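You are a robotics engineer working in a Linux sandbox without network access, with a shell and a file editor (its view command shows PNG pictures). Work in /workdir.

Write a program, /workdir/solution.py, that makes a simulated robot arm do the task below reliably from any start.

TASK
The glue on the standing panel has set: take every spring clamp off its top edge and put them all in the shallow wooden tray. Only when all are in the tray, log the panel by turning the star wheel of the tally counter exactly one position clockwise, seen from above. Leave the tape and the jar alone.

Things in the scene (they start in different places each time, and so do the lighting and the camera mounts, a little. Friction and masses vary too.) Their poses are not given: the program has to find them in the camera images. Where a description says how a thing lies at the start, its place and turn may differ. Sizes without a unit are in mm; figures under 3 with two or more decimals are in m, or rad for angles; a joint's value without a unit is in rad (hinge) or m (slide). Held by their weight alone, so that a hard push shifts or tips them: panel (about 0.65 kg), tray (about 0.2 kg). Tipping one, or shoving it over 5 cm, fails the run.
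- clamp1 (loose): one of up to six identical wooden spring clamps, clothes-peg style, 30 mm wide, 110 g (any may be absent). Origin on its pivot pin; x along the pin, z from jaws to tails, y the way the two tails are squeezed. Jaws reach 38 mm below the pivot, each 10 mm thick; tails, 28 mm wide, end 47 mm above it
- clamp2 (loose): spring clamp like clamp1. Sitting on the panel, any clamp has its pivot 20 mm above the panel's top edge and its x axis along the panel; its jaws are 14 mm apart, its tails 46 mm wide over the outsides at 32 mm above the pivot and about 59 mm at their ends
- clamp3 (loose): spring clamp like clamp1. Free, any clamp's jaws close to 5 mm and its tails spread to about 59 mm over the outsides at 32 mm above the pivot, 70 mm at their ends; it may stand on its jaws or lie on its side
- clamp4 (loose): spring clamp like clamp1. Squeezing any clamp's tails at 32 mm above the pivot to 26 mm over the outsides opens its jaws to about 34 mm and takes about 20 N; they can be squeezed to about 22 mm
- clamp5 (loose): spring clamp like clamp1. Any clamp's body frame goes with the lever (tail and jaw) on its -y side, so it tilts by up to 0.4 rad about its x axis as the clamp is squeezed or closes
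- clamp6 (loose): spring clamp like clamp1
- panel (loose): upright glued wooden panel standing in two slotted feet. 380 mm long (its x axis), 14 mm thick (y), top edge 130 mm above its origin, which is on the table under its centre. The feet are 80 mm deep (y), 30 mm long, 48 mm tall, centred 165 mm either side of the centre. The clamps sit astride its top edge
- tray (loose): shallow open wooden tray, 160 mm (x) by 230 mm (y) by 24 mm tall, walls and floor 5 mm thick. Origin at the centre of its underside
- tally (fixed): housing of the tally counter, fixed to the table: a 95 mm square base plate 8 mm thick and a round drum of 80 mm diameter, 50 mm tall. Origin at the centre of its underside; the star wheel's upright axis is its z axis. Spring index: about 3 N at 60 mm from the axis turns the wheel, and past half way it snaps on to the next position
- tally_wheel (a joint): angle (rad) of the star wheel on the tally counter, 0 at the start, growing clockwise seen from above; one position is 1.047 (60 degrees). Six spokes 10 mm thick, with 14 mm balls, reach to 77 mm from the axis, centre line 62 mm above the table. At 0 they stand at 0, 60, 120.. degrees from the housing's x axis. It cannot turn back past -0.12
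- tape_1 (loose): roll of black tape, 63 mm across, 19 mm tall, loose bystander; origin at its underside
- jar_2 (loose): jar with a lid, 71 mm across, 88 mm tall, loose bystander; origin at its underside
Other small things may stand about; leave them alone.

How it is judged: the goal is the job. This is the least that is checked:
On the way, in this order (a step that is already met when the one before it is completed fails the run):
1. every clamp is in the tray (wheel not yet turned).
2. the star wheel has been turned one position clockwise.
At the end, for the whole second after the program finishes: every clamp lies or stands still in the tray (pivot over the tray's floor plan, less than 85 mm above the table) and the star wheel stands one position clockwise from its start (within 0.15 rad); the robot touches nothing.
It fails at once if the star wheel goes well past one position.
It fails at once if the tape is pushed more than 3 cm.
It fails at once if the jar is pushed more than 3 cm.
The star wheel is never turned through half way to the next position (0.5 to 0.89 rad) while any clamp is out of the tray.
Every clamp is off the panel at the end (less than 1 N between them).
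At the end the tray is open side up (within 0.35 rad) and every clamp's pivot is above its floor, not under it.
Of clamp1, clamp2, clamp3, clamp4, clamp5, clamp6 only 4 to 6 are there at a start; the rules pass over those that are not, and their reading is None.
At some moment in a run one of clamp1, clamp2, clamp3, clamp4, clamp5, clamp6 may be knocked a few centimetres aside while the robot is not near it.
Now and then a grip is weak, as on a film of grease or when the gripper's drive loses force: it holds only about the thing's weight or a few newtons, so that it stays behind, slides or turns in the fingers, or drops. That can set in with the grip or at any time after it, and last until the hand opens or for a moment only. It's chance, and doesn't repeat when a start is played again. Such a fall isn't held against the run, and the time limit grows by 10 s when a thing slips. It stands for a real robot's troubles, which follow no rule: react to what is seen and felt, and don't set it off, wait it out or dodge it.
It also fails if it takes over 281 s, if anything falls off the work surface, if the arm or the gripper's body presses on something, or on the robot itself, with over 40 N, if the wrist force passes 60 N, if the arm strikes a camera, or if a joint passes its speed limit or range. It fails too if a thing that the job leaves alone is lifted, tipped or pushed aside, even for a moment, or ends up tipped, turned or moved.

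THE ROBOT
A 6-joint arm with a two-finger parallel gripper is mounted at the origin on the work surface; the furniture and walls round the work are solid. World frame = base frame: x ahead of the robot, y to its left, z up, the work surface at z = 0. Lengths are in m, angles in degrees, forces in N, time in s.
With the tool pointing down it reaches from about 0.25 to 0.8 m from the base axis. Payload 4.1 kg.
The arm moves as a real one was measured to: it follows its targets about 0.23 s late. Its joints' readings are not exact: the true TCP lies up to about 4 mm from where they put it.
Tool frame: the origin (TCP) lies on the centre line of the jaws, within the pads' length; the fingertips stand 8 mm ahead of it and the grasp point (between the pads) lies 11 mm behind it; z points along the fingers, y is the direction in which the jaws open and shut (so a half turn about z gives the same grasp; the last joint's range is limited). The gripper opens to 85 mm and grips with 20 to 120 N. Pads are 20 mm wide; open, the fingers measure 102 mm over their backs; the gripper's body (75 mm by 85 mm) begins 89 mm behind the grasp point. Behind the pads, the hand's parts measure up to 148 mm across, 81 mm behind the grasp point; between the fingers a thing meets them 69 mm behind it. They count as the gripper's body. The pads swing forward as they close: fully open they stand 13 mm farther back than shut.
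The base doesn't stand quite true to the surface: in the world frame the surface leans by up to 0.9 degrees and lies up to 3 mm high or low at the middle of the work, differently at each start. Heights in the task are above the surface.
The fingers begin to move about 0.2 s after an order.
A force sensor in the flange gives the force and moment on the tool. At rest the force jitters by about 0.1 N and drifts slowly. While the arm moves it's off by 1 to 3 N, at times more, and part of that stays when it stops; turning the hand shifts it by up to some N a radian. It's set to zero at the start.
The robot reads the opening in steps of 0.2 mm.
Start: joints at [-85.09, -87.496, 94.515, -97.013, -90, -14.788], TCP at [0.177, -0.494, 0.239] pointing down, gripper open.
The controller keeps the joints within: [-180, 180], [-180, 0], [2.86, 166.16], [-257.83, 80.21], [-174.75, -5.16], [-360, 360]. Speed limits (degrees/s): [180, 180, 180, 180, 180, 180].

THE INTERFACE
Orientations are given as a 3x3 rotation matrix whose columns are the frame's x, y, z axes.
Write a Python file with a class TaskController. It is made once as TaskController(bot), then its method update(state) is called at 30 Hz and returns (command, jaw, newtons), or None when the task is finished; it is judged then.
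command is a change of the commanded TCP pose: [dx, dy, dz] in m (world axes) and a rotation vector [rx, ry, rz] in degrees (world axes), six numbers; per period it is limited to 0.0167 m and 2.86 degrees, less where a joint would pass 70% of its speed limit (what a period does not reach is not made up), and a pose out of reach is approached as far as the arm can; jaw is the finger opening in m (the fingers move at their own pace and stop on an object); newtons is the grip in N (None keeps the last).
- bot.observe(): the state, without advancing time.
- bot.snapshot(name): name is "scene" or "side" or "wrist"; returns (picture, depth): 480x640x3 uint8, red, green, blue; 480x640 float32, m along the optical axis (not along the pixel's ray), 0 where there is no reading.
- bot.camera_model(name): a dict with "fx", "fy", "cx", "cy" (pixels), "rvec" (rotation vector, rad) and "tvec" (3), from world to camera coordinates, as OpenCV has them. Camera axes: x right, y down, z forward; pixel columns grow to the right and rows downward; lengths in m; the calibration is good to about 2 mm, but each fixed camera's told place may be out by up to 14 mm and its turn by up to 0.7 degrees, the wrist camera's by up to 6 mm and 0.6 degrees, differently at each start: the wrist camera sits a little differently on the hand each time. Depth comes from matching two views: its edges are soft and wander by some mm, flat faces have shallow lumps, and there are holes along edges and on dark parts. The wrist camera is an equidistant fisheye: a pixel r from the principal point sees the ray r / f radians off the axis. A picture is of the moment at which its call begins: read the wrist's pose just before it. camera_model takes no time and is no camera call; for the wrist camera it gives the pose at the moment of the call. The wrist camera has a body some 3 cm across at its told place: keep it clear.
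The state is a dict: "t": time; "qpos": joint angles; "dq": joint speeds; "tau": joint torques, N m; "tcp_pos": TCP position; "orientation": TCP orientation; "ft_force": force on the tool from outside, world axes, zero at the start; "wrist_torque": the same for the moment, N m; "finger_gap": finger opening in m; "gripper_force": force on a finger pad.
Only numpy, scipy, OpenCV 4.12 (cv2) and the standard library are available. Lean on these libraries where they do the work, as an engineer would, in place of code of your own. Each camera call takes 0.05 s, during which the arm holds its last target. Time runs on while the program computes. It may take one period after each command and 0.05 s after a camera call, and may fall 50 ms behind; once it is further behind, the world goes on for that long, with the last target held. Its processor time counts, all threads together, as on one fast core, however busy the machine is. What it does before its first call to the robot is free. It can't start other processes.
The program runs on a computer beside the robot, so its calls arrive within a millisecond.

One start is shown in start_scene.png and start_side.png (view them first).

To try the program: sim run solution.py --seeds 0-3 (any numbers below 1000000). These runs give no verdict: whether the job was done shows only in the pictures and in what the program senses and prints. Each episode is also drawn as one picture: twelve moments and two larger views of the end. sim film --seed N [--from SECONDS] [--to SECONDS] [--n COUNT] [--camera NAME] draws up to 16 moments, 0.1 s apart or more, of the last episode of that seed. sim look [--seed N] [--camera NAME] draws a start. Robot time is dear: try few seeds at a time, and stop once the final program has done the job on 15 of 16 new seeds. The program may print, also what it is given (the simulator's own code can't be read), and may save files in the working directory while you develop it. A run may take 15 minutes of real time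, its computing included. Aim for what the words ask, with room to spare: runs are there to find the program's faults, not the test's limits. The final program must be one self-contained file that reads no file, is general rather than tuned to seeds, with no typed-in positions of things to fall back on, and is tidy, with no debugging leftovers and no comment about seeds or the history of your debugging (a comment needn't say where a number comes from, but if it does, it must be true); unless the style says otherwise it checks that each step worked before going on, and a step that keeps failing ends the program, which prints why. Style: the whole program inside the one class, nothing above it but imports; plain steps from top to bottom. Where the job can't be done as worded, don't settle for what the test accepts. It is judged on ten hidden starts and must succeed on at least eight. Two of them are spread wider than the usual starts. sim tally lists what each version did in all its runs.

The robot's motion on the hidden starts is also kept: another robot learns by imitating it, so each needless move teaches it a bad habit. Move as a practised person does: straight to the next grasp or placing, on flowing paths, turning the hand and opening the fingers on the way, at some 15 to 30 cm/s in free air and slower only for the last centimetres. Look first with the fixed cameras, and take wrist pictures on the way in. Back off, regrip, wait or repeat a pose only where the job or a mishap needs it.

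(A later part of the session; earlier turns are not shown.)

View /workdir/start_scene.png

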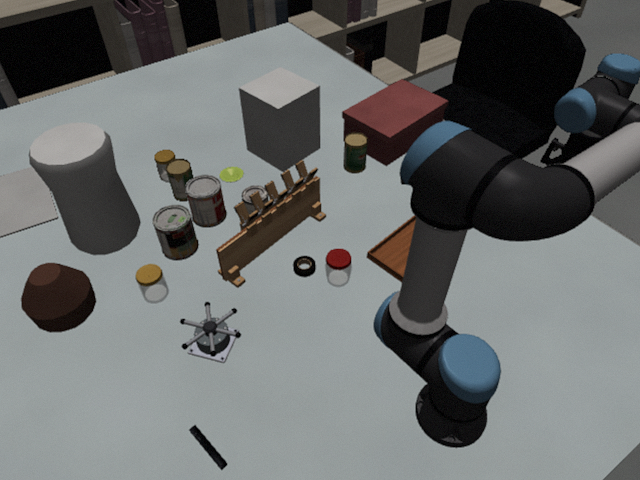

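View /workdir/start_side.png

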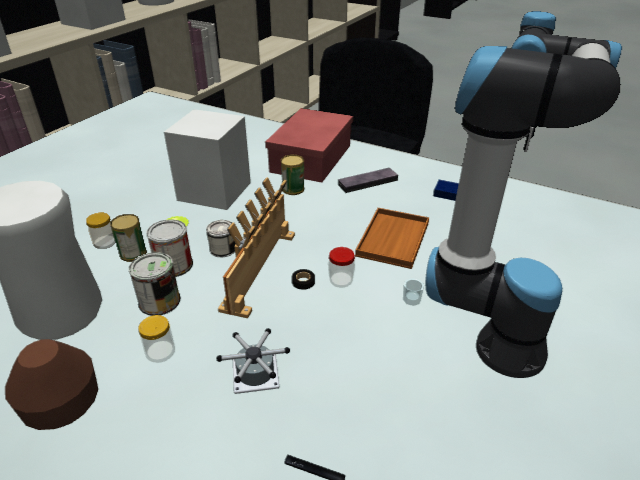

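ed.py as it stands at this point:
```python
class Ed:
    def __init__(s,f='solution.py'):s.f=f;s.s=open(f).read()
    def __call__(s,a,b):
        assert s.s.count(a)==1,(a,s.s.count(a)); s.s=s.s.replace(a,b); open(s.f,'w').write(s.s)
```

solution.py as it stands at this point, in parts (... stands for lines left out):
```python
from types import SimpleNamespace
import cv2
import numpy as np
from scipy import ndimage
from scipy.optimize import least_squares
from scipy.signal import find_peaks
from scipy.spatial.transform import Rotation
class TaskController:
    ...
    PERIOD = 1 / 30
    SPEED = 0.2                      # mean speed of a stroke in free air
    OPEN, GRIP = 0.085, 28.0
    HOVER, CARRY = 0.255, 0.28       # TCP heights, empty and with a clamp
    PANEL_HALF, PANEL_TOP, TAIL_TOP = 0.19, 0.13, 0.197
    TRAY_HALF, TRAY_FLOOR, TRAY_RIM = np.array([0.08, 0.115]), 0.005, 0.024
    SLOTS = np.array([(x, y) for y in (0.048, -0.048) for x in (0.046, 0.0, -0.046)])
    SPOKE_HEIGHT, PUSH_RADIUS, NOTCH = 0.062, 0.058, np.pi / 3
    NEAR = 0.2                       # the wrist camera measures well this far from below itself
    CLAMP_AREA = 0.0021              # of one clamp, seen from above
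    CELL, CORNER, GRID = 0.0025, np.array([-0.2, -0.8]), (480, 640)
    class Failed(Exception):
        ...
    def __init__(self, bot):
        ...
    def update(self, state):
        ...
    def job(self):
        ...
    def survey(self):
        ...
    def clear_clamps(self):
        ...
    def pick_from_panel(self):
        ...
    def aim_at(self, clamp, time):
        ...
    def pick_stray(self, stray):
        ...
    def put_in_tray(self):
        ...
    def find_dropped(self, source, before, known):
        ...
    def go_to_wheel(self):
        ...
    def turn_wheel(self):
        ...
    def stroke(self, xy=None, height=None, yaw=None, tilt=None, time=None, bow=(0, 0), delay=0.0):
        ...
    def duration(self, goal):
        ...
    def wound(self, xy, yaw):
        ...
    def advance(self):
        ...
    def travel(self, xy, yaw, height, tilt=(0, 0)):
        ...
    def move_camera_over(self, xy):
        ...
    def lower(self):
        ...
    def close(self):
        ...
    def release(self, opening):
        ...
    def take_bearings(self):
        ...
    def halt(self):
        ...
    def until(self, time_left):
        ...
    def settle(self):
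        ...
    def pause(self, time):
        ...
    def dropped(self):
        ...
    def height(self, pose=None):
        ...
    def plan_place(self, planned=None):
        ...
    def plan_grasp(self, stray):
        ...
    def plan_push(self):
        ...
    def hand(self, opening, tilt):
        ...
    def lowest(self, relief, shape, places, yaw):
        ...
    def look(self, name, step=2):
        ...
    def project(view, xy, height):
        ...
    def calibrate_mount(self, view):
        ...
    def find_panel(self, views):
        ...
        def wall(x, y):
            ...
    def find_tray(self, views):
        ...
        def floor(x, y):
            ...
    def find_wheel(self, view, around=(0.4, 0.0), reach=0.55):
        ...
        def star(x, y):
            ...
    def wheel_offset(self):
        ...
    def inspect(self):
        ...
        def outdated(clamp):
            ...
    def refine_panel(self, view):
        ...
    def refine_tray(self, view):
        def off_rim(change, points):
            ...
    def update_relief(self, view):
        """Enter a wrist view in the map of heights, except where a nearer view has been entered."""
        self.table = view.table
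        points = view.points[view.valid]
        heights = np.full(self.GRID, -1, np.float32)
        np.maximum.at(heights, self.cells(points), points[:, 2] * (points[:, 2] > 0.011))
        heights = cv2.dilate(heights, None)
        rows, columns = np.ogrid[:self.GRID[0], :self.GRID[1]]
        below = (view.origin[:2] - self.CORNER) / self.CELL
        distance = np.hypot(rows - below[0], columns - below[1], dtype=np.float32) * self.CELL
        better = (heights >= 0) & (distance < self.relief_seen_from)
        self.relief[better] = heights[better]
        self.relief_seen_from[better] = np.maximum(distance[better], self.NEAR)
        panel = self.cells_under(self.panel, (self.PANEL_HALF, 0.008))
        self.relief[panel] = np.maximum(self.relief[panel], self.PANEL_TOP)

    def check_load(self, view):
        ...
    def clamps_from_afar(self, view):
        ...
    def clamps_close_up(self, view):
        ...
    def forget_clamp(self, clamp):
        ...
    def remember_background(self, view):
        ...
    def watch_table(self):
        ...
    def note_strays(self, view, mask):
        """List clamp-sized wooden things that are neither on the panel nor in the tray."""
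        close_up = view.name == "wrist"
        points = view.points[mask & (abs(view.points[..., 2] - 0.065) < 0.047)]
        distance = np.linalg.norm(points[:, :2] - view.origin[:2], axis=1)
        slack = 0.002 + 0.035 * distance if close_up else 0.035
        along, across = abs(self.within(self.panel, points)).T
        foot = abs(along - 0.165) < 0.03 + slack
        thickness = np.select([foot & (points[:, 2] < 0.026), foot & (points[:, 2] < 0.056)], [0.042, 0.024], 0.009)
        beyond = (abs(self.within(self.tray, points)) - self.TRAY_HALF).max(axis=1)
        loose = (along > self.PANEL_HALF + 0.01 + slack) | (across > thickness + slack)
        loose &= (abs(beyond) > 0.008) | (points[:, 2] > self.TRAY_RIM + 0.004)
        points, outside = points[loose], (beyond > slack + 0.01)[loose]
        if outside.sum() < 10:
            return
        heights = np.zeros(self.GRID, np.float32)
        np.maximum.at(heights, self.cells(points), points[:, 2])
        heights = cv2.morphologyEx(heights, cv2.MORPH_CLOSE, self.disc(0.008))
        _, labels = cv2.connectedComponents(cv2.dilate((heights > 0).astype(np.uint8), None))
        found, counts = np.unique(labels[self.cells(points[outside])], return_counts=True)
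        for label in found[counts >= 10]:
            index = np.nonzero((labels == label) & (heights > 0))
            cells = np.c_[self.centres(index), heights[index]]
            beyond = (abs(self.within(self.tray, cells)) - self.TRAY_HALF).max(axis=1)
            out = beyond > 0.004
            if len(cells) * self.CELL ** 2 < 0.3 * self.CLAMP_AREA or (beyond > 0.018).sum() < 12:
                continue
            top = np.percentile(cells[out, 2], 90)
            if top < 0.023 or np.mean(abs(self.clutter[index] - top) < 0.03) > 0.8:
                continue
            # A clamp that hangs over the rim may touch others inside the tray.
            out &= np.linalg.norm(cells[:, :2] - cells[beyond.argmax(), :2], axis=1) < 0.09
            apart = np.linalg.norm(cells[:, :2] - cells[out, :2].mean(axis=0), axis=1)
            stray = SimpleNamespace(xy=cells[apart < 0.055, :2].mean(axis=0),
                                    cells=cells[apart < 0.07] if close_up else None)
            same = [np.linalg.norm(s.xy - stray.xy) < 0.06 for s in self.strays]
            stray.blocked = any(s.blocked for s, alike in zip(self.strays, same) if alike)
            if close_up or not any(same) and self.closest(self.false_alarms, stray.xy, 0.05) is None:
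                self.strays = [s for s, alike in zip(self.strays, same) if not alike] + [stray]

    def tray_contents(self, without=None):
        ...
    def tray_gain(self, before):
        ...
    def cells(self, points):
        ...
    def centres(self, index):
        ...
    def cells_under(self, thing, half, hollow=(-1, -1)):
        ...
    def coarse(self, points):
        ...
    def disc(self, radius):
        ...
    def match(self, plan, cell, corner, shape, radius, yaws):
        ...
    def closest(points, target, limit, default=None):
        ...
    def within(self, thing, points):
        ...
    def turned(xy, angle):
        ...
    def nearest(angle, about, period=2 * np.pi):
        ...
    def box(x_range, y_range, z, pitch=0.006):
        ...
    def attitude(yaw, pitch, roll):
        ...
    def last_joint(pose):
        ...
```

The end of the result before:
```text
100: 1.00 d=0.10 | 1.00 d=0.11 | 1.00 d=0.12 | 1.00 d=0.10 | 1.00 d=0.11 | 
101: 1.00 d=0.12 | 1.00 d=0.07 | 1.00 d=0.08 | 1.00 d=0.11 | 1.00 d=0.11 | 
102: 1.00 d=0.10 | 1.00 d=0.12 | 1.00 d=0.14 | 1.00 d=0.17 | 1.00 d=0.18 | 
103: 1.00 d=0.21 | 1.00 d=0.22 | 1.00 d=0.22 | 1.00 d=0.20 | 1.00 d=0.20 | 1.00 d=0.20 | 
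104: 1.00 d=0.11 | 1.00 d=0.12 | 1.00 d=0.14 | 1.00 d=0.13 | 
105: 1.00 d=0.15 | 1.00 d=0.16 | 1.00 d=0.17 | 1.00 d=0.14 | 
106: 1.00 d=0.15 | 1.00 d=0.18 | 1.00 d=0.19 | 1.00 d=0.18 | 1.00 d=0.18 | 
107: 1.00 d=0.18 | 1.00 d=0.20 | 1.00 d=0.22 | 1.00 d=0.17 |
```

```bash
cd /workdir; python3 - <<'E'
from ed import Ed
rep=Ed()
rep("np.maximum(distance[better], self.NEAR)","np.maximum(distance[better], 1.25 * self.NEAR)")
rep('''            if len(cells) * self.CELL ** 2 < 0.3 * self.CLAMP_AREA or (beyond > 0.018).sum() < 12:
''','''            allowed = np.where(cells[:, 2] > 0.07, 0.026, 0.018)     # upright tails may overhang more
            if len(cells) * self.CELL ** 2 < 0.3 * self.CLAMP_AREA or (beyond > allowed).sum() < 12:
''')
E
awk 'length>120{print FILENAME": "FNR}' solution.py; cat solution.py | sed -n 1,430p
```

```bash
cd /workdir; sed -n '431,$p' solution.py
```

```text
solution.py: 202
solution.py: 630
solution.py: 715
from types import SimpleNamespace

import cv2
import numpy as np
from scipy import ndimage
from scipy.optimize import least_squares
from scipy.signal import find_peaks
from scipy.spatial.transform import Rotation


class TaskController:
    """Moves the spring clamps from the panel to the tray, then advances the tally wheel.

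    Lengths are in m and angles in rad. A point is (x, y, height above the table). A pose is
    (x, y, z, yaw, pitch, roll) of the TCP, pitch and roll being zero with the hand straight down.
    The steps are generators that yield once per control period.
    """

    PERIOD = 1 / 30
    SPEED = 0.2                      # mean speed of a stroke in free air
    OPEN, GRIP = 0.085, 28.0
    HOVER, CARRY = 0.255, 0.28       # TCP heights, empty and with a clamp
    PANEL_HALF, PANEL_TOP, TAIL_TOP = 0.19, 0.13, 0.197
    TRAY_HALF, TRAY_FLOOR, TRAY_RIM = np.array([0.08, 0.115]), 0.005, 0.024
    SLOTS = np.array([(x, y) for y in (0.048, -0.048) for x in (0.046, 0.0, -0.046)])
    SPOKE_HEIGHT, PUSH_RADIUS, NOTCH = 0.062, 0.058, np.pi / 3
    NEAR = 0.2                       # the wrist camera measures well this far from below itself
    CLAMP_AREA = 0.0021              # of one clamp, seen from above
    CELL, CORNER, GRID = 0.0025, np.array([-0.2, -0.8]), (480, 640)

    class Failed(Exception):
        """A step could not be completed."""

    def __init__(self, bot):
        cv2.setNumThreads(1)
        self.bot = bot
        self.state = None
        self.pose = np.zeros(6)          # as commanded now
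        self.goal = np.zeros(6)          # as it will be when all strokes have ended
        self.strokes = []
        self.jaw = self.OPEN
        self.rays = {}
        self.mount = np.zeros(3)         # error of the wrist camera's told place, tool axes
        self.table = np.zeros(3)         # the surface is z = table . (x, y, 1)
        self.relief = np.zeros(self.GRID, np.float32)
        self.relief_seen_from = np.full(self.GRID, np.inf, np.float32)
        self.clutter = np.zeros(self.GRID, np.float32)
        self.backgrounds = {}
        self.panel = self.tray = self.wheel = self.load = None
        self.clamps, self.strays, self.false_alarms = [], [], []
        self.clamp_hue = None
        self.tries = 0
        self.steps = self.job()

    def update(self, state):
        self.state = state
        try:
            next(self.steps)
        except StopIteration:
            return None
        except self.Failed as why:
            print(f"Stopped: {why}")
            return None
        return self.advance(), self.jaw, self.GRIP

    # ------------------------------------------------------------------ the job

    def job(self):
        self.take_bearings()
        self.survey()
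        yield from self.clear_clamps()
        yield from self.go_to_wheel()
        while self.clamps or self.strays:
            yield from self.clear_clamps()
            yield from self.go_to_wheel()
        yield from self.turn_wheel()
        self.watch_table()
        yield from self.clear_clamps()
        print("Done: the clamps are in the tray and the wheel has gone one position on.")

    def survey(self):
        """Find the panel, its clamps, the tray and the wheel before moving."""
        fixed = [self.look(name, step=1) for name in ("scene", "side")]
        wrist = self.look("wrist", step=1)
        self.calibrate_mount(wrist)
        self.table = wrist.table
        self.find_panel(fixed)
        self.find_tray(fixed + [wrist])
        self.wheel = max((self.find_wheel(view) for view in fixed + [wrist]), key=lambda w: w.score)
        for view in fixed:
            self.remember_background(view)
        self.relief[:] = self.clutter

    def clear_clamps(self):
        """Bring every known clamp to the tray, loose ones first."""
        while self.clamps or self.strays:
            reachable = [s for s in self.strays if not (s.blocked and self.clamps)]
            if reachable:
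                trouble = yield from self.pick_stray(reachable[0])
            else:
                trouble = yield from self.pick_from_panel()
            if self.load:
                trouble = yield from self.put_in_tray()
            if trouble:
                print(f"{self.state['t']:.1f} s: {trouble}")
            self.tries += 1
            if self.tries >= 20:
                raise self.Failed(f"clamps are still out of the tray after {self.tries} tries")

    def pick_from_panel(self):
        """Squeeze the tails of the clamp nearest the tray. Returns what went wrong, if anything."""
        clamp = min(self.clamps, key=lambda c: np.linalg.norm(c[:2] - self.tray.xy))
        yaw = self.nearest(self.panel.yaw, self.tray.yaw, np.pi)
        self.jaw = self.OPEN
        yield from self.travel(clamp[:2], yaw, self.HOVER)
        yield from self.until(0.4)
        clamp = self.closest(self.inspect(), clamp, 0.04, clamp)
        self.aim_at(clamp, 1.0)
        yield from self.until(0.55)

        # A second picture, from just above the tails, settles the aim or shows that the clamp has moved.
        seen = self.closest(self.inspect(), clamp, 0.012)
        if seen is not None:
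            self.aim_at(seen, 0.35)
        else:
            self.halt()
            yield from self.travel(clamp[:2], yaw, self.HOVER)
            yield from self.settle()
            seen = self.closest(self.inspect(), clamp, 0.08)
            if seen is None:
                self.forget_clamp(clamp)
                return "no clamp on the panel where one had been seen"
            self.stroke(xy=seen[:2])
            yield from self.until(0.2)
            self.aim_at(seen, 0.8)
        clamp = seen
        if not (yield from self.lower()):
            return "the fingers struck something on the way to a clamp"

        gap = yield from self.close()
        if not 0.011 < gap < 0.03:
            yield from self.release(self.OPEN)
            return f"the clamp did not open (fingers {gap * 1000:.0f} mm apart)"
        self.forget_clamp(clamp)
        hang = self.height() - (clamp[2] - 0.096)
        jaws = self.box((-0.014, 0.014), (-0.028, 0.028), -hang)
        tails = self.box((-0.015, 0.015), (-0.036, 0.036), 0.05 - hang)
        self.load = SimpleNamespace(points=np.vstack([jaws, tails]), centre=np.zeros(2), hang=hang,
                                    gap=gap, opening=self.OPEN, upright=True, source=clamp[:2])

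    def aim_at(self, clamp, time):
        self.stroke(xy=clamp[:2], yaw=self.nearest(self.panel.yaw, self.goal[3], np.pi), time=min(time, 0.5))
        self.stroke(height=clamp[2] - 0.024, time=time)

    def pick_stray(self, stray):
        """Pick up a clamp that lies loose. Returns what went wrong, if anything."""
        self.jaw = self.OPEN
        yield from self.move_camera_over(stray.xy)
        self.strays = [s for s in self.strays if s is not stray]
        self.inspect()
        near = [s for s in self.strays if s.cells is not None and np.linalg.norm(s.xy - stray.xy) < 0.1]
        if not near:
            self.false_alarms.append(stray.xy)
            return "no loose clamp where one had been seen"
        stray = min(near, key=lambda s: np.linalg.norm(s.xy - stray.xy))
        grasp = self.plan_grasp(stray)
        if grasp is None:
            if not self.clamps:
                raise self.Failed("a loose clamp lies where the hand has no room to grasp it")
            stray.blocked = True
            return "no room yet to grasp a loose clamp"

        self.jaw = grasp.opening
        yield from self.travel(grasp.xy, grasp.yaw, self.HOVER, grasp.tilt)
        yield from self.until(0.2)
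        self.stroke(height=grasp.height, time=1.4)
        if not (yield from self.lower()):
            return "the fingers struck something on the way to a loose clamp"
        gap = yield from self.close()
        if gap < 0.003:
            yield from self.release(grasp.opening)
            return "the fingers missed a loose clamp"
        self.strays = [s for s in self.strays if s is not stray]
        outline = self.turned(stray.cells[::4, :2] - grasp.xy, -grasp.yaw)
        self.load = SimpleNamespace(points=np.c_[outline, np.full(len(outline), -grasp.height)],
                                    centre=outline.mean(axis=0), hang=grasp.height, gap=gap,
                                    opening=grasp.opening, upright=False, source=stray.xy)

    def put_in_tray(self):
        """Carry the held clamp to a free place in the tray. Returns what went wrong, if anything."""
        load, tilt = self.load, self.goal[4:].copy()
        before, known = self.tray_contents(without=load.source), len(self.clamps) + len(self.strays)
        for _ in range(3):
            place = self.plan_place()
            yield from self.travel(place.xy, place.yaw, self.CARRY, tilt)
            yield from self.until(0.55)
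            if self.dropped():
                break
            self.inspect()
            yield
            place = self.plan_place(place)
            self.stroke(xy=place.xy, yaw=place.yaw, time=0.2 + self.duration(np.r_[place.xy, self.goal[2], place.yaw, tilt]))
            yield from self.until(0.45)
            self.stroke(height=place.height, time=1.4)
            if (yield from self.lower()) or self.height() < place.height + 0.012:
                break
        else:
            raise self.Failed("the clamp keeps striking something above the tray")
        if self.dropped():
            yield from self.find_dropped(load.source, before, known)
            return "a clamp slipped out of the fingers"

        if load.upright:
            self.stroke(height=self.height(self.goal) - 0.003, time=0.35, delay=0.25)
        yield from self.release(load.opening)
        self.stroke(height=self.HOVER)
        yield from self.until(0.4)
        self.inspect()
        if self.tray_gain(before) < 0.45:
            yield from self.find_dropped(load.source, before, known)
            return "a clamp did not stay where it was put"

    def find_dropped(self, source, before, known):
        """Look for a dropped clamp from here, then from above where it came from and the tray."""
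        self.halt()
        self.load, self.jaw = None, self.OPEN
        self.stroke(height=self.CARRY)
        yield from self.pause(0.8)
        for xy in (None, source, self.tray.xy, self.panel.xy):
            if xy is not None:
                yield from self.move_camera_over(xy)
            self.inspect()
            if len(self.clamps) + len(self.strays) > known or self.tray_gain(before) > 0.6:
                return
            self.watch_table()
            if len(self.clamps) + len(self.strays) > known:
                return
        # It is nowhere outside the tray, and inside it may lie largely hidden under the others.
        if self.tray_gain(before) < 0.15:
            raise self.Failed("a dropped clamp cannot be found")

    def go_to_wheel(self):
        """Move above the wheel, checking on the way that no clamp is left outside the tray."""
        if self.wheel.score < 0.27:
            found = [self.find_wheel(self.look(name, step=1)) for name in ("scene", "side")]
            self.wheel = max(found + [self.wheel], key=lambda w: w.score)
        push = self.plan_push()
        yield from self.travel(push.start, push.yaw, self.HOVER)
        self.jaw = 0.0
        yield from self.until(0.5)
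        self.watch_table()

    def turn_wheel(self):
        """Sweep the shut fingers clockwise from one gap between the spokes to the next."""
        for _ in range(3):
            yield from self.until(0.2)
            view = self.look("wrist")
            self.update_relief(view)
            self.wheel = self.find_wheel(view, self.wheel.xy, 0.045)
            if self.wheel.score < 0.2:
                raise self.Failed("the star wheel cannot be made out")
            push = self.plan_push()
            self.stroke(xy=push.start, yaw=push.yaw)
            yield from self.until(0.35)
            self.stroke(height=push.height, time=1.2)
            if (yield from self.lower()):
                break
            self.stroke(height=self.HOVER)
        else:
            raise self.Failed("the fingers keep striking the star wheel from above")

        # The wheel looks the same in every position, so it is also checked while it is being pushed.
        self.stroke(xy=push.end, bow=push.bow, time=1.3)
        yield from self.until(0.35)
        midway = self.wheel_offset()
        yield from self.settle()
        self.stroke(height=0.17)
        yield from self.settle()
        rest = self.wheel_offset()
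        if midway < 0.12 or rest > 0.12:
            raise self.Failed("the star wheel did not move on to its next position")

    # ------------------------------------------------------------------ motion

    def stroke(self, xy=None, height=None, yaw=None, tilt=None, time=None, bow=(0, 0), delay=0.0):
        """Start a smooth move of the goal. Strokes that overlap add up to a flowing path."""
        goal = self.goal.copy()
        if xy is not None:
            goal[:2] = xy
        if height is not None:
            goal[2] = height + self.table @ (*goal[:2], 1)
        if yaw is not None:
            goal[3] = yaw
        if tilt is not None:
            goal[4:] = tilt
        self.strokes.append(SimpleNamespace(change=goal - self.goal, bow=np.r_[bow, 0, 0, 0, 0],
                                            time=time or self.duration(goal), clock=-delay))
        self.goal = goal

    def duration(self, goal):
        """Time for a stroke to this pose within the limits of hand speed and of the last joint."""
        change = goal - self.goal
        length = np.linalg.norm(change[:3])
        spin = abs(self.last_joint(goal) - self.last_joint(self.goal))
        return max(length / self.SPEED, 2.4 * np.sqrt(length), np.linalg.norm(change[3:]) / 0.9, spin / 1.25, 0.25)

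    def wound(self, xy, yaw):
        """The yaw, give or take whole turns, that is quickest to reach within the last joint's range."""
        yaws = self.nearest(yaw, self.goal[3]) + np.array([0, -2, 2]) * np.pi
        poses = [np.r_[xy, self.goal[2], turned, self.goal[4:]] for turned in yaws]
        return min((pose for pose in poses if abs(self.last_joint(pose)) < 5.8), key=self.duration)[3]

    def advance(self):
        """Step all strokes on by one period and return the change of pose as a command."""
        before = self.pose.copy()
        for stroke in self.strokes:
            phase = np.clip(np.array([stroke.clock, stroke.clock + self.PERIOD]) / stroke.time, 0, 1)
            share = (1 - np.cos(np.pi * phase)) / 2
            self.pose += stroke.change * np.diff(share) + stroke.bow * np.diff(4 * share * (1 - share))
            stroke.clock += self.PERIOD
        self.strokes = [s for s in self.strokes if s.clock < s.time]
        turn = self.attitude(*self.pose[3:]) * self.attitude(*before[3:]).inv()
        return [*(self.pose - before)[:3], *turn.as_rotvec(degrees=True)]

    def travel(self, xy, yaw, height, tilt=(0, 0)):
        """Rise clear of everything and set off for xy. Returns while the hand is on its way."""
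        if not 0.19 < np.linalg.norm(xy) < 0.83:
            raise self.Failed("the next place to go to is out of reach")
        clear = height - 0.06 if self.load else np.clip(self.height() + 0.04, height - 0.1, height - 0.03)
        self.stroke(height=height)
        while self.height(self.pose) < clear:
            yield
            if self.dropped():
                return
        goal = np.r_[xy, self.goal[2], self.wound(xy, yaw), tilt]
        middle = (self.goal[:2] + goal[:2]) / 2
        radius = min(0.33, np.linalg.norm(self.goal[:2]), np.linalg.norm(goal[:2]))
        bow = middle * max(0, radius / np.linalg.norm(middle) - 1)
        self.stroke(xy=xy, yaw=goal[3], tilt=tilt, bow=bow)

    def move_camera_over(self, xy):
        offset = np.array([0.05, 0.0])
        yaw = self.goal[3]
        if not 0.28 < np.linalg.norm(xy - self.turned(offset, yaw)) < 0.75:
            yaw = np.arctan2(xy[1], xy[0]) + (np.pi if np.linalg.norm(xy) < 0.5 else 0)
        yield from self.travel(xy - self.turned(offset, yaw), yaw, self.HOVER)
        yield from self.settle()

    def lower(self):
        """Finish a descent. Backs off and returns False if the hand meets something."""
        forces = []
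        while self.strokes or abs(self.state["tcp_pos"][2] - self.goal[2]) > 0.004:
            forces.append(self.state["ft_force"][2])
            if forces[-1] - np.median(forces[-20:]) > 7:
                self.halt()
                self.stroke(height=self.height() + 0.003, time=self.PERIOD)
                yield from self.pause(0.3)
                return False
            if self.dropped() or len(forces) > 120:
                break
            yield
        return True

    def close(self):
        """Shut the fingers until they stop, and return the gap."""
        self.jaw = 0.0
        yield from self.pause(0.3)
        for _ in range(40):
            gap = self.state["finger_gap"]
            yield
            if abs(self.state["finger_gap"] - gap) < 0.001:
                break
        self.take_bearings()
        return self.state["finger_gap"]

    def release(self, opening):
        self.load, self.jaw = None, opening
        yield from self.pause(0.25)
        for _ in range(40):
            if self.state["finger_gap"] > opening - 0.016:
                break
            yield

    def take_bearings(self):
        """With the arm at rest, take its measured pose as the commanded one."""
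        yaw, pitch, roll = Rotation.from_matrix(self.state["orientation"]).as_euler("ZYX")
        self.pose = np.r_[self.state["tcp_pos"], self.nearest(yaw, self.pose[3]), pitch, self.nearest(roll - np.pi, 0)]
        self.halt()

    def halt(self):
        self.strokes, self.goal = [], self.pose.copy()

    def until(self, time_left):
        """Wait until the strokes have this long to run, or the load is dropped."""
        while any(s.time - s.clock > time_left for s in self.strokes) and not self.dropped():
            yield

    def settle(self):
        yield from self.until(0)
        yield from self.pause(0.2)

    def pause(self, time):
        for _ in range(round(time / self.PERIOD)):
            yield

    def dropped(self):
        return self.load is not None and self.state["finger_gap"] < min(0.008, self.load.gap / 2)

    def height(self, pose=None):
        """Height of a pose above the table; by default the measured one."""
        x, y, z = (self.state["tcp_pos"] if pose is None else pose)[:3]
        return z - self.table @ (x, y, 1)

    # ------------------------------------------------------------------ planning

    def plan_place(self, planned=None):
        """Choose where to set the load down: on the floor, at the next slot, leaving the others free."""
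        load, tray = self.load, self.tray
        shape = np.vstack([load.points, self.hand(load.opening, self.goal[4:]) - (0, 0, 0.006)])
        outline = load.points[::len(load.points) // 30 + 1, :2] - load.centre
        spots = np.vstack([self.SLOTS, np.mgrid[-0.054:0.055:0.006, -0.084:0.085:0.006].reshape(2, -1).T])
        slot_cost = np.linalg.norm(spots[:, None] - self.SLOTS, axis=2) * 3 + 0.008 * np.arange(len(self.SLOTS))

        # Low specks in the relief are noise, and the rim is drawn in from its known shape.
        relief = np.where(self.relief > self.TRAY_RIM + 0.002, self.relief, 0)
        floor = self.cells_under(tray, self.TRAY_HALF - 0.015)
        relief[floor] = np.maximum(relief, cv2.morphologyEx(self.relief, cv2.MORPH_OPEN, self.disc(0.005)))[floor]
        rim = self.cells_under(tray, self.TRAY_HALF, self.TRAY_HALF - 0.008)
        relief[rim] = np.maximum(relief[rim], self.TRAY_RIM)
        probe = self.box((-0.012, 0.012), (-0.026, 0.026), 0)
```

```text
        free = self.SLOTS[self.lowest(relief, probe, tray.xy + self.turned(self.SLOTS, tray.yaw), tray.yaw) < 0.012]

        best = None
        for turn in [0] if load.upright else np.arange(12) * np.pi / 6:
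            yaw = self.wound(tray.xy, tray.yaw + turn)
            xy = tray.xy + self.turned(spots, tray.yaw) - self.turned(load.centre, yaw)
            height = np.maximum(self.lowest(relief, shape, xy, yaw), load.hang + self.TRAY_FLOOR)
            covered = spots[:, None] + self.turned(outline, turn)
            overhang = np.maximum((abs(covered) - self.TRAY_HALF).max(axis=(1, 2)), 0)
            spoilt = (abs(covered[:, :, None] - free) < (0.021, 0.038)).all(axis=3).any(axis=1).sum(axis=1)
            cost = (5 * height + 10 * overhang + 0.05 * spoilt * bool(self.clamps)
                    + slot_cost.min(axis=1) * (1 if load.upright else 0.2) + 0.01 * abs(yaw - self.goal[3]))
            if planned:
                cost += 0.2 * np.linalg.norm(xy - planned.xy, axis=1)
            i = cost.argmin()
            if best is None or cost[i] < best.cost:
                best = SimpleNamespace(xy=xy[i], yaw=yaw, height=height[i] + 0.003, cost=cost[i])
        return best

    def plan_grasp(self, stray):
        """Choose a narrow, parallel-sided part near the middle of a loose clamp that the hand can reach."""
        pinches = []
        for yaw in np.arange(18) * np.pi / 18:
            along, across = self.turned(stray.cells[:, :2] - stray.xy, -yaw).T
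            for offset in np.arange(-0.036, 0.037, 0.006):
                strip = np.flatnonzero(abs(along - offset) < 0.01)
                strip = strip[np.argsort(across[strip])]
                for part in np.split(strip, np.flatnonzero(np.diff(across[strip]) > 0.012) + 1):
                    front = along[part] > offset
                    if min(front.sum(), (~front).sum()) < 8 or np.ptp(across[part]) > 0.058:
                        continue
                    edges = [np.percentile(across[part][half], (3, 97)) for half in (front, ~front)]
                    width, centre = np.ptp(across[part]), (offset, np.mean(across[part][[0, -1]]))
                    cost = 0.5 * np.hypot(*centre) + 1.5 * abs(edges[0] - edges[1]).sum() + 0.4 * max(width, 0.03)
                    top = np.percentile(stray.cells[part, 2], 70)
                    pinches.append((cost, yaw, stray.xy + self.turned(centre, yaw), width, top))

        tilts = [(0, 0), (0.3, 0), (-0.3, 0), (0.6, 0), (-0.6, 0), (0, 0.3), (0, -0.3),
                 (0.5, 0.3), (0.5, -0.3), (-0.5, 0.3), (-0.5, -0.3)]
        best = None
        for pinch_cost, axis, xy, width, top in sorted(pinches, key=lambda p: p[0]):
            if best and pinch_cost > best.cost:
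                break
            opening, yaws = max(width + 0.02, 0.03), (self.wound(xy, axis), self.wound(xy, axis + np.pi))
            for tilt in tilts:
                hand = self.hand(opening, tilt)
                for yaw in yaws:
                    height = max(self.lowest(self.relief, hand, xy[None], yaw)[0] + 0.005, top - 0.035, 0.015)
                    depth = top - height + 0.006
                    cost = (pinch_cost + 0.03 * abs(tilt[0]) + 0.08 * abs(tilt[1])
                            + 0.003 * abs(yaw - self.goal[3]) + max(0, 0.02 - depth))
                    if depth > 0.009 and (best is None or cost < best.cost):
                        best = SimpleNamespace(xy=xy, yaw=yaw, tilt=tilt, height=height, opening=opening, cost=cost)
        return best

    def plan_push(self):
        """Choose the spoke to push: room for the hand first, then the least turn of the wrist."""
        hand = self.hand(0.0, (0, 0))
        hand = hand[hand[:, 2] > 0.025]
        height = self.SPOKE_HEIGHT - 0.002
        pushes = []
        for spoke in self.wheel.yaw + self.NOTCH * np.arange(6):
            arc = np.array([self.wheel.xy + self.turned([self.PUSH_RADIUS, 0], spoke + a)
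                            for a in np.linspace(self.NOTCH / 2, -self.NOTCH / 2, 5)])
            yaw = self.wound(arc[0], spoke + np.pi)
            crowding = max(0, self.lowest(self.relief, hand * (1.4, 1.2, 1), arc, yaw).max() + 0.005 - height)
            reach = np.linalg.norm(arc, axis=1)
            awkward = max(0, 0.27 - reach.min()) + max(0, reach.max() - 0.75)
            pushes.append(SimpleNamespace(start=arc[0], end=arc[-1], bow=arc[2] - (arc[0] + arc[-1]) / 2, yaw=yaw,
                                          height=height, cost=200 * crowding + 50 * awkward + abs(yaw - self.goal[3])))
        return min(pushes, key=lambda p: p.cost)

    def hand(self, opening, tilt):
        """Points on the underside of the hand and its camera, from the TCP, at zero yaw."""
        inner = opening / 2
        finger = np.vstack([self.box((-0.011, 0.011), (inner, inner + 0.009), 0.008),
                            self.box((-0.011, 0.011), (inner, inner + 0.009), -0.012),
                            self.box((-0.014, 0.014), (inner, inner + 0.022), -0.035, 0.011),
                            self.box((-0.018, 0.018), (inner, inner / 2 + 0.05), -0.058, 0.012),
                            self.box((-0.02, 0.02), (0, 0.074), -0.08, 0.013),
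                            self.box((-0.04, 0.04), (0, 0.045), -0.1, 0.014)])
        camera = self.box((0.045, 0.09), (-0.005, 0.04), -0.16, 0.015)
        return self.attitude(0, *tilt).apply(np.vstack([finger, finger * (1, -1, 1), camera]))

    def lowest(self, relief, shape, places, yaw):
        """For each place, the TCP height at which a shape let down from above meets the relief."""
        under = relief[self.cells(places[:, None] + self.turned(shape[:, :2], yaw))]
        return (under - shape[:, 2]).max(axis=1)

    # ------------------------------------------------------------------ perception

    def look(self, name, step=2):
        """Take a picture and turn it into points above the table, with masks of what they are."""
        state, model = self.bot.observe(), self.bot.camera_model(name)
        picture, depth = self.bot.snapshot(name)
        if (name, step) not in self.rays:
            rows, columns = np.mgrid[:480:step, :640:step]
            x, y = (columns - model["cx"]) / model["fx"], (rows - model["cy"]) / model["fy"]
            angle = np.hypot(x, y) + 1e-9
            stretch = np.tan(angle) / angle if name == "wrist" else 1
            self.rays[name, step] = np.dstack([x * stretch, y * stretch, np.ones_like(x)]).astype(np.float32)
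        axes = cv2.Rodrigues(np.asarray(model["rvec"], float))[0]
        origin = -axes.T @ model["tvec"] + (state["orientation"] @ self.mount if name == "wrist" else 0)
        depth = np.ascontiguousarray(depth[::step, ::step])
        points = cv2.transform(self.rays[name, step] * depth[..., None], np.c_[axes.T, origin])
        view = SimpleNamespace(name=name, step=step, model=model, axes=axes, origin=origin, points=points, depth=depth)

        # Depth is smeared across outlines, so readings on steep depth slopes are dropped.
        slope = cv2.dilate(depth, None) - cv2.erode(np.where(depth > 0, depth, np.float32(9)), None)
        sharp = (depth > 0) & (slope < depth * (9 * step / model["fx"]))
        view.hand = np.zeros_like(sharp)
        if name == "wrist":
            view.tool = cv2.transform(points, np.c_[state["orientation"].T, -state["tcp_pos"] @ state["orientation"]])

        x, y, z = cv2.split(points)
        bench = sharp & (x > -0.1) & (x < 0.95) & (abs(y) < 0.75)
        pick = np.flatnonzero(bench & (abs(z) < 0.04))
        pick = pick[::len(pick) // 3000 + 1]
        sample, colours = points.reshape(-1, 3)[pick], picture[::step, ::step].reshape(-1, 3)[pick].astype(float)
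        if len(pick) < 100:
            raise self.Failed(f"the {name} camera does not see the table")
        redness = colours[:, 0] / (colours[:, 2] + 1)
        keep = redness < 1.2 * np.percentile(redness, 25)
        basis = np.c_[sample[:, :2], np.ones(len(sample))]
        for _ in range(4):
            view.table = np.linalg.lstsq(basis[keep], sample[keep, 2], rcond=None)[0]
            error = abs(sample[:, 2] - basis @ view.table)
            keep &= error < 3.5 * np.median(error[keep])
        points[..., 2] -= (view.table[0] * x + view.table[1] * y + view.table[2]).astype(np.float32)

        # Colours are taken relative to the table's, which cancels the lighting.
        white = np.median(colours[keep], axis=0)
        view.colour = cv2.transform(cv2.blur(picture, (2, 2))[::step, ::step].astype(np.float32), np.diag(1 / white))
        red, green, blue = cv2.split(view.colour)
        warmth = red - blue
        view.hue = (green - blue) / np.maximum(warmth, 1e-3)
        view.woody = (warmth > 0.13 * (red + blue + 0.1)) & (view.hue > 0.24) & (view.hue < 0.62)
        if name == "wrist":
            x, y, z = cv2.split(view.tool)
            hand = (z < 0.012) & (abs(x) < 0.05) & (abs(y) < 0.1)
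            if self.load:
                view.held = (z < self.load.hang + 0.035) & (abs(x) < 0.07) & (abs(y) < 0.06) & (depth > 0)
                hand |= view.held
                view.held &= sharp & view.woody
            view.hand = cv2.dilate((hand & (depth > 0)).astype(np.uint8), None, iterations=2) > 0
        view.valid = bench & ~view.hand & (points[..., 2] < 0.215)
        view.wood = points[view.valid & view.woody]
        return view

    @staticmethod
    def project(view, xy, height):
        """Column and row in a view of places at a height above the table."""
        z = xy @ view.table[:2] + view.table[2] + height
        ray = (np.concatenate([xy, z[..., None]], axis=-1) - view.origin) @ view.axes.T
        off_axis = np.hypot(ray[..., :1], ray[..., 1:2]) + 1e-9
        if view.name == "wrist":
            scale = np.arctan2(off_axis, ray[..., 2:]) / off_axis
        else:
            scale = 1 / np.maximum(ray[..., 2:], 0.01)
        return (ray[..., :2] * scale * view.model["fx"] + (view.model["cx"], view.model["cy"])) / view.step

    def calibrate_mount(self, view):
        """The open pads' known faces show how far the wrist camera is from its told place."""
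        x, y, z = view.tool[view.depth > 0].T
        pads = (z > -0.045) & (z < -0.015) & (abs(x) < 0.025) & (abs(abs(y) - 0.046) < 0.016)
        left, right = pads & (y > 0), pads & (y < 0)
        if min(left.sum(), right.sum()) < 50:
            raise self.Failed("the wrist camera does not see the fingers")
        self.mount[0] = 0.01 - np.percentile(x[pads], 92)
        self.mount[1] = -(np.percentile(y[left], 15) + np.percentile(y[right], 85)) / 2

    def find_panel(self, views):
        """Find the long thin wooden wall, in the fixed view that shows it best."""
        def wall(x, y):
            return (abs(x) < self.PANEL_HALF) * ((abs(y) < 0.008) - 0.3 * (abs(abs(y) - 0.03) < 0.008))

        found = []
        for view in views:
            face = view.wood[abs(view.wood[:, 2] - 0.09) < 0.03]
            panel = self.match(self.coarse(face), 0.005, self.CORNER, wall, 0.2, np.arange(60) * np.pi / 60)
            sight = self.within(panel, view.origin)
            found.append((panel.score ** 2 * abs(sight[1]) / np.linalg.norm(sight), panel, view))
        _, self.panel, view = max(found, key=lambda f: f[0])
        if self.panel.score < 0.35:
            raise self.Failed("the panel cannot be found")
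        self.panel.measured = False
        self.clamps = self.clamps_from_afar(view)
        if not self.clamps:
            raise self.Failed("no clamps can be seen on the panel")

    def find_tray(self, views):
        """Find the low wooden rectangle; parts that no camera sees count neither way."""
        def floor(x, y):
            outside = np.maximum(abs(x) - self.TRAY_HALF[0], abs(y) - self.TRAY_HALF[1])
            return (outside < 0) * 1.0

        evidence = 0
        for view in views:
            low = view.valid & (view.points[..., 2] < 0.03)
            evidence = evidence + self.coarse(view.points[low & view.woody]) - self.coarse(view.points[low & ~view.woody])
        self.tray = self.match(evidence, 0.005, self.CORNER, floor, 0.145, np.arange(45) * np.pi / 45)
        if self.tray.score < 0.25:
            raise self.Failed("the tray cannot be found")
        self.tray.seen_from = np.inf
        # The hand sets clamps down at this yaw: camera on the robot's side, facing the way it travels.
        self.tray.yaw = self.nearest(self.tray.yaw, np.arctan2(*-self.panel.xy[::-1]), np.pi)

    def find_wheel(self, view, around=(0.4, 0.0), reach=0.55):
        """Find the dark six-pointed star in the picture, redrawn in the plane of the spokes."""
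        def star(x, y):
            radius = np.hypot(x, y)
            aside = radius * abs(np.sin(self.nearest(np.arctan2(y, x), 0, self.NOTCH)))
            ball = np.hypot(radius - 0.07, aside) < 0.007
            spoke = (aside < 0.005) & (radius > 0.042) & (radius < 0.07)
            gap = (aside > 0.011) & (radius > 0.055) & (radius < 0.085) | (radius > 0.082) & (radius < 0.092)
            shape = ball * 1.0 + spoke * 0.5
            return shape - gap * shape.sum() / gap.sum()

        cell = 0.002 if reach < 0.1 else 0.004
        corner = np.asarray(around) - reach - 0.095
        steps = np.arange(0, 2 * (reach + 0.095), cell)
        xy = np.dstack(np.meshgrid(corner[0] + steps, corner[1] + steps, indexing="ij"))
        pixels = self.project(view, xy, self.SPOKE_HEIGHT).astype(np.float32)
        dark = cv2.remap(np.clip(1 - view.colour[..., 0], 0, 1), pixels, None, cv2.INTER_LINEAR)
        thin = cv2.morphologyEx(dark, cv2.MORPH_TOPHAT, np.ones((round(0.022 / cell) | 1,) * 2, np.uint8))
        other = view.hand | view.woody | (view.depth > 0) & (view.points[..., 2] > 0.09)
        plan = thin * (cv2.remap(cv2.dilate(other.astype(np.uint8), None), pixels, None, cv2.INTER_NEAREST) == 0)
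        count = 30 if reach < 0.1 else 12
        return self.match(plan, cell, corner, star, 0.094, np.arange(count) * self.NOTCH / count)

    def wheel_offset(self):
        """How far the spokes stand from the nearest resting position."""
        now = self.find_wheel(self.look("wrist"), self.wheel.xy, 0.006)
        return abs(self.nearest(now.yaw - self.wheel.yaw, 0, self.NOTCH))

    def inspect(self):
        """Take a wrist picture and bring everything it shows up to date. Returns the panel's clamps in it."""
        view = self.look("wrist")
        self.refine_panel(view)
        self.refine_tray(view)
        self.update_relief(view)
        if self.load:
            self.check_load(view)
        seen = [c for c in self.clamps_close_up(view) if np.linalg.norm(c[:2] - view.origin[:2]) < self.NEAR]
        near = view.wood[np.linalg.norm(view.wood[:, :2] - view.origin[:2], axis=1) < self.NEAR]
        along, across = self.within(self.panel, near).T
        edge = along[(abs(across) < 0.009) & (abs(near[:, 2] - self.PANEL_TOP) < 0.008)]
        fresh = [self.within(self.panel, c)[0] for c in seen]

        def outdated(clamp):
            place = self.within(self.panel, clamp)[0]
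            bare = len(np.unique((edge - place)[abs(edge - place) < 0.014] // 0.004)) >= 7
            return bare or (seen and min(fresh) - 0.027 < place < max(fresh) + 0.027)

        self.clamps = [c for c in self.clamps if not outdated(c)] + seen
        if seen and self.clamp_hue is None:
            tails = view.valid & view.woody & (view.points[..., 2] > 0.172)
            tails[tails] = abs(self.within(self.panel, view.points[tails])[:, 1]) < 0.04
            self.clamp_hue = np.median(view.hue[tails])
        if self.clamp_hue is not None:
            self.note_strays(view, view.valid & view.woody & (abs(view.hue - self.clamp_hue) < 0.04))
        return seen

    def refine_panel(self, view):
        """Fit the panel's top edge, and carry the known clamps along with the correction."""
        along, across = self.within(self.panel, view.wood).T
        edge = (abs(view.wood[:, 2] - self.PANEL_TOP) < 0.006) & (abs(across) < 0.045) & (abs(along) < 0.24)
        edge &= np.linalg.norm(view.wood[:, :2] - view.origin[:2], axis=1) < self.NEAR
        if edge.sum() < 100 or abs(self.within(self.panel, view.origin)[1]) > 0.08:
            return
        places = [self.within(self.panel, clamp) for clamp in self.clamps]
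        dx, dy, *middle = cv2.fitLine(view.wood[edge, :2], cv2.DIST_HUBER, 0.005, 1e-4, 1e-3).ravel()
        turn = self.nearest(np.arctan2(dy, dx) - self.panel.yaw, 0, np.pi)
        if abs(turn) < 0.25:
            self.panel.yaw += turn * min(1.0, np.var(along[edge]) / 0.06 ** 2)

        # An end of the edge is the panel's end if the camera sees past it.
        slide = 0.0
        for side, end in zip((-1, 1), np.percentile(along[edge], (0.3, 99.7))):
            past = self.panel.xy + self.turned([end + side * 0.01, np.median(across[edge])], self.panel.yaw)
            column, row = np.round(self.project(view, past, self.PANEL_TOP - 0.005)).astype(int)
            in_view = 0 <= row < view.depth.shape[0] and 0 <= column < view.depth.shape[1]
            if side * end > 0.15 and in_view and view.valid[row, column] and view.points[row, column, 2] < 0.06:
                slide = end - side * self.PANEL_HALF
        self.panel.xy = self.panel.xy + self.turned([slide, self.within(self.panel, np.array(middle))[1]], self.panel.yaw)
        for clamp, place in zip(self.clamps, places):
            if not self.panel.measured:
                clamp[:2] = self.panel.xy + self.turned(place, self.panel.yaw)
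        self.panel.measured = True

    def refine_tray(self, view):
        def off_rim(change, points):
            return (abs(self.turned(points - change[:2], -change[2])) - self.TRAY_HALF + 0.0025).max(axis=1)

        rim = self.within(self.tray, view.wood[abs(view.wood[:, 2] - 0.02) < 0.006])
        rim = rim[abs(off_rim(np.zeros(3), rim)) < 0.03]
        distance = np.linalg.norm(self.tray.xy - view.origin[:2])
        if len(rim) < 150 or distance > self.tray.seen_from:
            return
        self.tray.seen_from = max(distance, self.NEAR)
        rim = rim[::len(rim) // 250 + 1]
        fit = least_squares(lambda change: np.r_[off_rim(change, rim), change * (0.3, 0.3, 0.03)], np.zeros(3),
                            loss="cauchy", f_scale=0.003, x_scale=(0.01, 0.01, 0.1), max_nfev=12)
        self.tray.xy = self.tray.xy + self.turned(fit.x[:2], self.tray.yaw)
        self.tray.yaw += fit.x[2]

    def update_relief(self, view):
        """Enter a wrist view in the map of heights, except where a nearer view has been entered."""
        self.table = view.table
        points = view.points[view.valid]
        heights = np.full(self.GRID, -1, np.float32)
        np.maximum.at(heights, self.cells(points), points[:, 2] * (points[:, 2] > 0.011))
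        heights = cv2.dilate(heights, None)
        rows, columns = np.ogrid[:self.GRID[0], :self.GRID[1]]
        below = (view.origin[:2] - self.CORNER) / self.CELL
        distance = np.hypot(rows - below[0], columns - below[1], dtype=np.float32) * self.CELL
        better = (heights >= 0) & (distance < self.relief_seen_from)
        self.relief[better] = heights[better]
        self.relief_seen_from[better] = np.maximum(distance[better], 1.25 * self.NEAR)
        panel = self.cells_under(self.panel, (self.PANEL_HALF, 0.008))
        self.relief[panel] = np.maximum(self.relief[panel], self.PANEL_TOP)

    def check_load(self, view):
        """Allow for a clamp that has slid or turned between the pads."""
        held = view.tool[view.held]
        if self.load.upright and len(held) > 100:
            slid = np.percentile(held[:, 2], 90) + 0.02 - self.load.hang
            jaws = held[held[:, 2] > np.percentile(held[:, 2], 99) - 0.02]
            swung = np.percentile(jaws[:, 0], 90) - 0.014
            if slid > 0.002:
                self.load.hang += slid
                self.load.points = self.load.points - (0, 0, slid)
            if abs(swung) > 0.005:
                self.load.centre = np.array([swung / 2, 0])
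                self.load.points = self.load.points + (swung, 0, 0)

    def clamps_from_afar(self, view):
        """Rough tops of the clamps: the peaks of wood above the panel's edge in a fixed view."""
        along, across = self.within(self.panel, view.wood).T
        counts, edges = np.histogram(along[(view.wood[:, 2] > 0.163) & (abs(across) < 0.05)], 115, (-0.23, 0.23))
        density = ndimage.gaussian_filter1d(counts * float(view.step ** 2), 1.7)
        peaks, _ = find_peaks(density, prominence=2.5, distance=9)
        return [np.r_[self.panel.xy + self.turned([edges[i], 0], self.panel.yaw), self.TAIL_TOP] for i in peaks]

    def clamps_close_up(self, view):
        """The tops of the clamps of which a wrist view shows both tails."""
        along, across = self.within(self.panel, view.wood).T
        tails = (view.wood[:, 2] > 0.172) & (abs(across) < 0.055) & (abs(along) < 0.23)
        order = np.flatnonzero(tails)[np.argsort(along[tails])]
        clamps = []
        for run in np.split(order, np.flatnonzero(np.diff(along[order], n=1) > 0.004) + 1):
            if len(run) < 15:
                continue
            first, last = np.percentile(along[run], (2, 98))
            if last - first < 0.019:
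                continue
            count = max(1, int((last - first + 0.01) / 0.031))
            for centre in np.linspace(first + 0.014, last - 0.014, count) if count > 1 else [(first + last) / 2]:
                part = run[abs(along[run] - centre) < 0.015]
                sides = np.percentile(across[part], (1, 99))
                if np.ptp(sides) > 0.046:
                    xy = self.panel.xy + self.turned([centre, sides.mean()], self.panel.yaw)
                    clamps.append(np.r_[xy, np.percentile(view.wood[part, 2], 97) + 0.002])
        return clamps

    def forget_clamp(self, clamp):
        self.clamps = [c for c in self.clamps if np.linalg.norm(c[:2] - clamp[:2]) > 0.02]

    def remember_background(self, view):
        """Note what is there at the start, so that it is not taken for a loose clamp later."""
        self.backgrounds[view.name] = cv2.dilate(view.woody.astype(np.uint8), None, iterations=2)[::2, ::2] > 0
        things = view.points[view.valid & (view.points[..., 2] > 0.04)]
        things = things[(abs(self.within(self.panel, things)) > (0.23, 0.07)).any(axis=1)]
        heights = np.zeros(self.GRID, np.float32)
        np.maximum.at(heights, self.cells(things), things[:, 2])
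        self.clutter = np.maximum(self.clutter, cv2.dilate(heights, self.disc(0.02)))

    def watch_table(self):
        """Look with the fixed cameras for clamps that are still on the panel or lie about."""
        for name in ("scene", "side"):
            view = self.look(name)
            self.note_strays(view, view.valid & view.woody & ~self.backgrounds[name])
            if not self.clamps:
                self.clamps = self.clamps_from_afar(view)

    def note_strays(self, view, mask):
        """List clamp-sized wooden things that are neither on the panel nor in the tray."""
        close_up = view.name == "wrist"
        points = view.points[mask & (abs(view.points[..., 2] - 0.065) < 0.047)]
        distance = np.linalg.norm(points[:, :2] - view.origin[:2], axis=1)
        slack = 0.002 + 0.035 * distance if close_up else 0.035
        along, across = abs(self.within(self.panel, points)).T
        foot = abs(along - 0.165) < 0.03 + slack
        thickness = np.select([foot & (points[:, 2] < 0.026), foot & (points[:, 2] < 0.056)], [0.042, 0.024], 0.009)
        beyond = (abs(self.within(self.tray, points)) - self.TRAY_HALF).max(axis=1)
        loose = (along > self.PANEL_HALF + 0.01 + slack) | (across > thickness + slack)
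        loose &= (abs(beyond) > 0.008) | (points[:, 2] > self.TRAY_RIM + 0.004)
        points, outside = points[loose], (beyond > slack + 0.01)[loose]
        if outside.sum() < 10:
            return
        heights = np.zeros(self.GRID, np.float32)
        np.maximum.at(heights, self.cells(points), points[:, 2])
        heights = cv2.morphologyEx(heights, cv2.MORPH_CLOSE, self.disc(0.008))
        _, labels = cv2.connectedComponents(cv2.dilate((heights > 0).astype(np.uint8), None))
        found, counts = np.unique(labels[self.cells(points[outside])], return_counts=True)
        for label in found[counts >= 10]:
            index = np.nonzero((labels == label) & (heights > 0))
            cells = np.c_[self.centres(index), heights[index]]
            beyond = (abs(self.within(self.tray, cells)) - self.TRAY_HALF).max(axis=1)
            out = beyond > 0.004
            allowed = np.where(cells[:, 2] > 0.07, 0.026, 0.018)     # upright tails may overhang more
            if len(cells) * self.CELL ** 2 < 0.3 * self.CLAMP_AREA or (beyond > allowed).sum() < 12:
                continue
            top = np.percentile(cells[out, 2], 90)
            if top < 0.023 or np.mean(abs(self.clutter[index] - top) < 0.03) > 0.8:
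                continue
            # A clamp that hangs over the rim may touch others inside the tray.
            out &= np.linalg.norm(cells[:, :2] - cells[beyond.argmax(), :2], axis=1) < 0.09
            apart = np.linalg.norm(cells[:, :2] - cells[out, :2].mean(axis=0), axis=1)
            stray = SimpleNamespace(xy=cells[apart < 0.055, :2].mean(axis=0),
                                    cells=cells[apart < 0.07] if close_up else None)
            same = [np.linalg.norm(s.xy - stray.xy) < 0.06 for s in self.strays]
            stray.blocked = any(s.blocked for s, alike in zip(self.strays, same) if alike)
            if close_up or not any(same) and self.closest(self.false_alarms, stray.xy, 0.05) is None:
                self.strays = [s for s, alike in zip(self.strays, same) if not alike] + [stray]

    def tray_contents(self, without=None):
        """Heights of what is on the tray's floor, leaving out a clamp just taken from a place."""
        index = self.cells_under(self.tray, self.TRAY_HALF - 0.012)
        if without is None:
            return self.relief[index]
        return self.relief[index] * (np.linalg.norm(self.centres(index) - without, axis=1) > 0.06)

    def tray_gain(self, before):
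        """How many clamps' worth of the tray's floor lies under something higher than before."""
        floor_area = 4 * np.prod(self.TRAY_HALF - 0.012)
        return np.mean(self.tray_contents() > before + 0.015) * floor_area / self.CLAMP_AREA

    # ------------------------------------------------------------------ geometry

    def cells(self, points):
        """Index of the map cells under some points."""
        index = ((points[..., :2] - self.CORNER) / self.CELL).astype(int)
        return np.clip(index[..., 0], 0, self.GRID[0] - 1), np.clip(index[..., 1], 0, self.GRID[1] - 1)

    def centres(self, index):
        return self.CORNER + (np.transpose(index) + 0.5) * self.CELL

    def cells_under(self, thing, half, hollow=(-1, -1)):
        """Index of the map cells in a rectangle, or a rectangular frame, centred on a thing."""
        points = self.box((-half[0], half[0]), (-half[1], half[1]), 0, 0.7 * self.CELL)[:, :2]
        return self.cells(thing.xy + self.turned(points[(abs(points) > hollow).any(axis=1)], thing.yaw))

    def coarse(self, points):
        """Map, at half the usual resolution, of where there are points."""
        marks = np.zeros(self.GRID, np.float32)
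        marks[self.cells(points)] = 1
        return cv2.dilate(marks, np.ones((2, 2), np.uint8))[1::2, 1::2]

    def disc(self, radius):
        return cv2.getStructuringElement(cv2.MORPH_ELLIPSE, (2 * round(radius / self.CELL) + 1,) * 2)

    def match(self, plan, cell, corner, shape, radius, yaws):
        """Best place and yaw of a weighted shape on a map; a perfect fit scores 1."""
        half = round(radius / cell)
        grid = np.dstack(np.mgrid[-half:half + 1, -half:half + 1]) * cell
        best = None
        for yaw in yaws:
            kernel = shape(*np.moveaxis(self.turned(grid, -yaw), -1, 0)).astype(np.float32)
            scores = cv2.matchTemplate(np.ascontiguousarray(plan), kernel / kernel[kernel > 0].sum(), cv2.TM_CCORR)
            _, score, _, (column, row) = cv2.minMaxLoc(scores)
            if best is None or score > best.score:
                best = SimpleNamespace(xy=corner + (np.array([row, column]) + half) * cell, yaw=yaw, score=score)
        return best

    @staticmethod
    def closest(points, target, limit, default=None):
        """The point nearest the target in plan, if one lies within the limit."""
        near = [p for p in points if np.linalg.norm(p[:2] - target[:2]) < limit]
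        return min(near, key=lambda p: np.linalg.norm(p[:2] - target[:2]), default=default)

    def within(self, thing, points):
        """Plan coordinates of points in a thing's own frame."""
        return self.turned(points[..., :2] - thing.xy, -thing.yaw)

    @staticmethod
    def turned(xy, angle):
        cos, sin = np.cos(angle), np.sin(angle)
        return np.asarray(xy) @ np.array([[cos, sin], [-sin, cos]])

    @staticmethod
    def nearest(angle, about, period=2 * np.pi):
        """The angle, shifted by whole periods to lie as near as it can to another."""
        return about + (angle - about + period / 2) % period - period / 2

    @staticmethod
    def box(x_range, y_range, z, pitch=0.006):
        """A level rectangle of points."""
        x, y = np.meshgrid(*(np.linspace(a, b, int(np.ceil((b - a) / pitch)) + 1) for a, b in (x_range, y_range)))
        return np.c_[x.ravel(), y.ravel(), np.full(x.size, z)]

    @staticmethod
    def attitude(yaw, pitch, roll):
        return Rotation.from_euler("ZYX", (yaw, pitch, roll + np.pi))

    @staticmethod
    def last_joint(pose):
        """Roughly where the last joint stands at a pose: the base's angle less the yaw."""
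        return np.arctan2(pose[1], pose[0]) - np.arcsin(0.133 / max(np.hypot(*pose[:2]), 0.14)) - pose[3]
```

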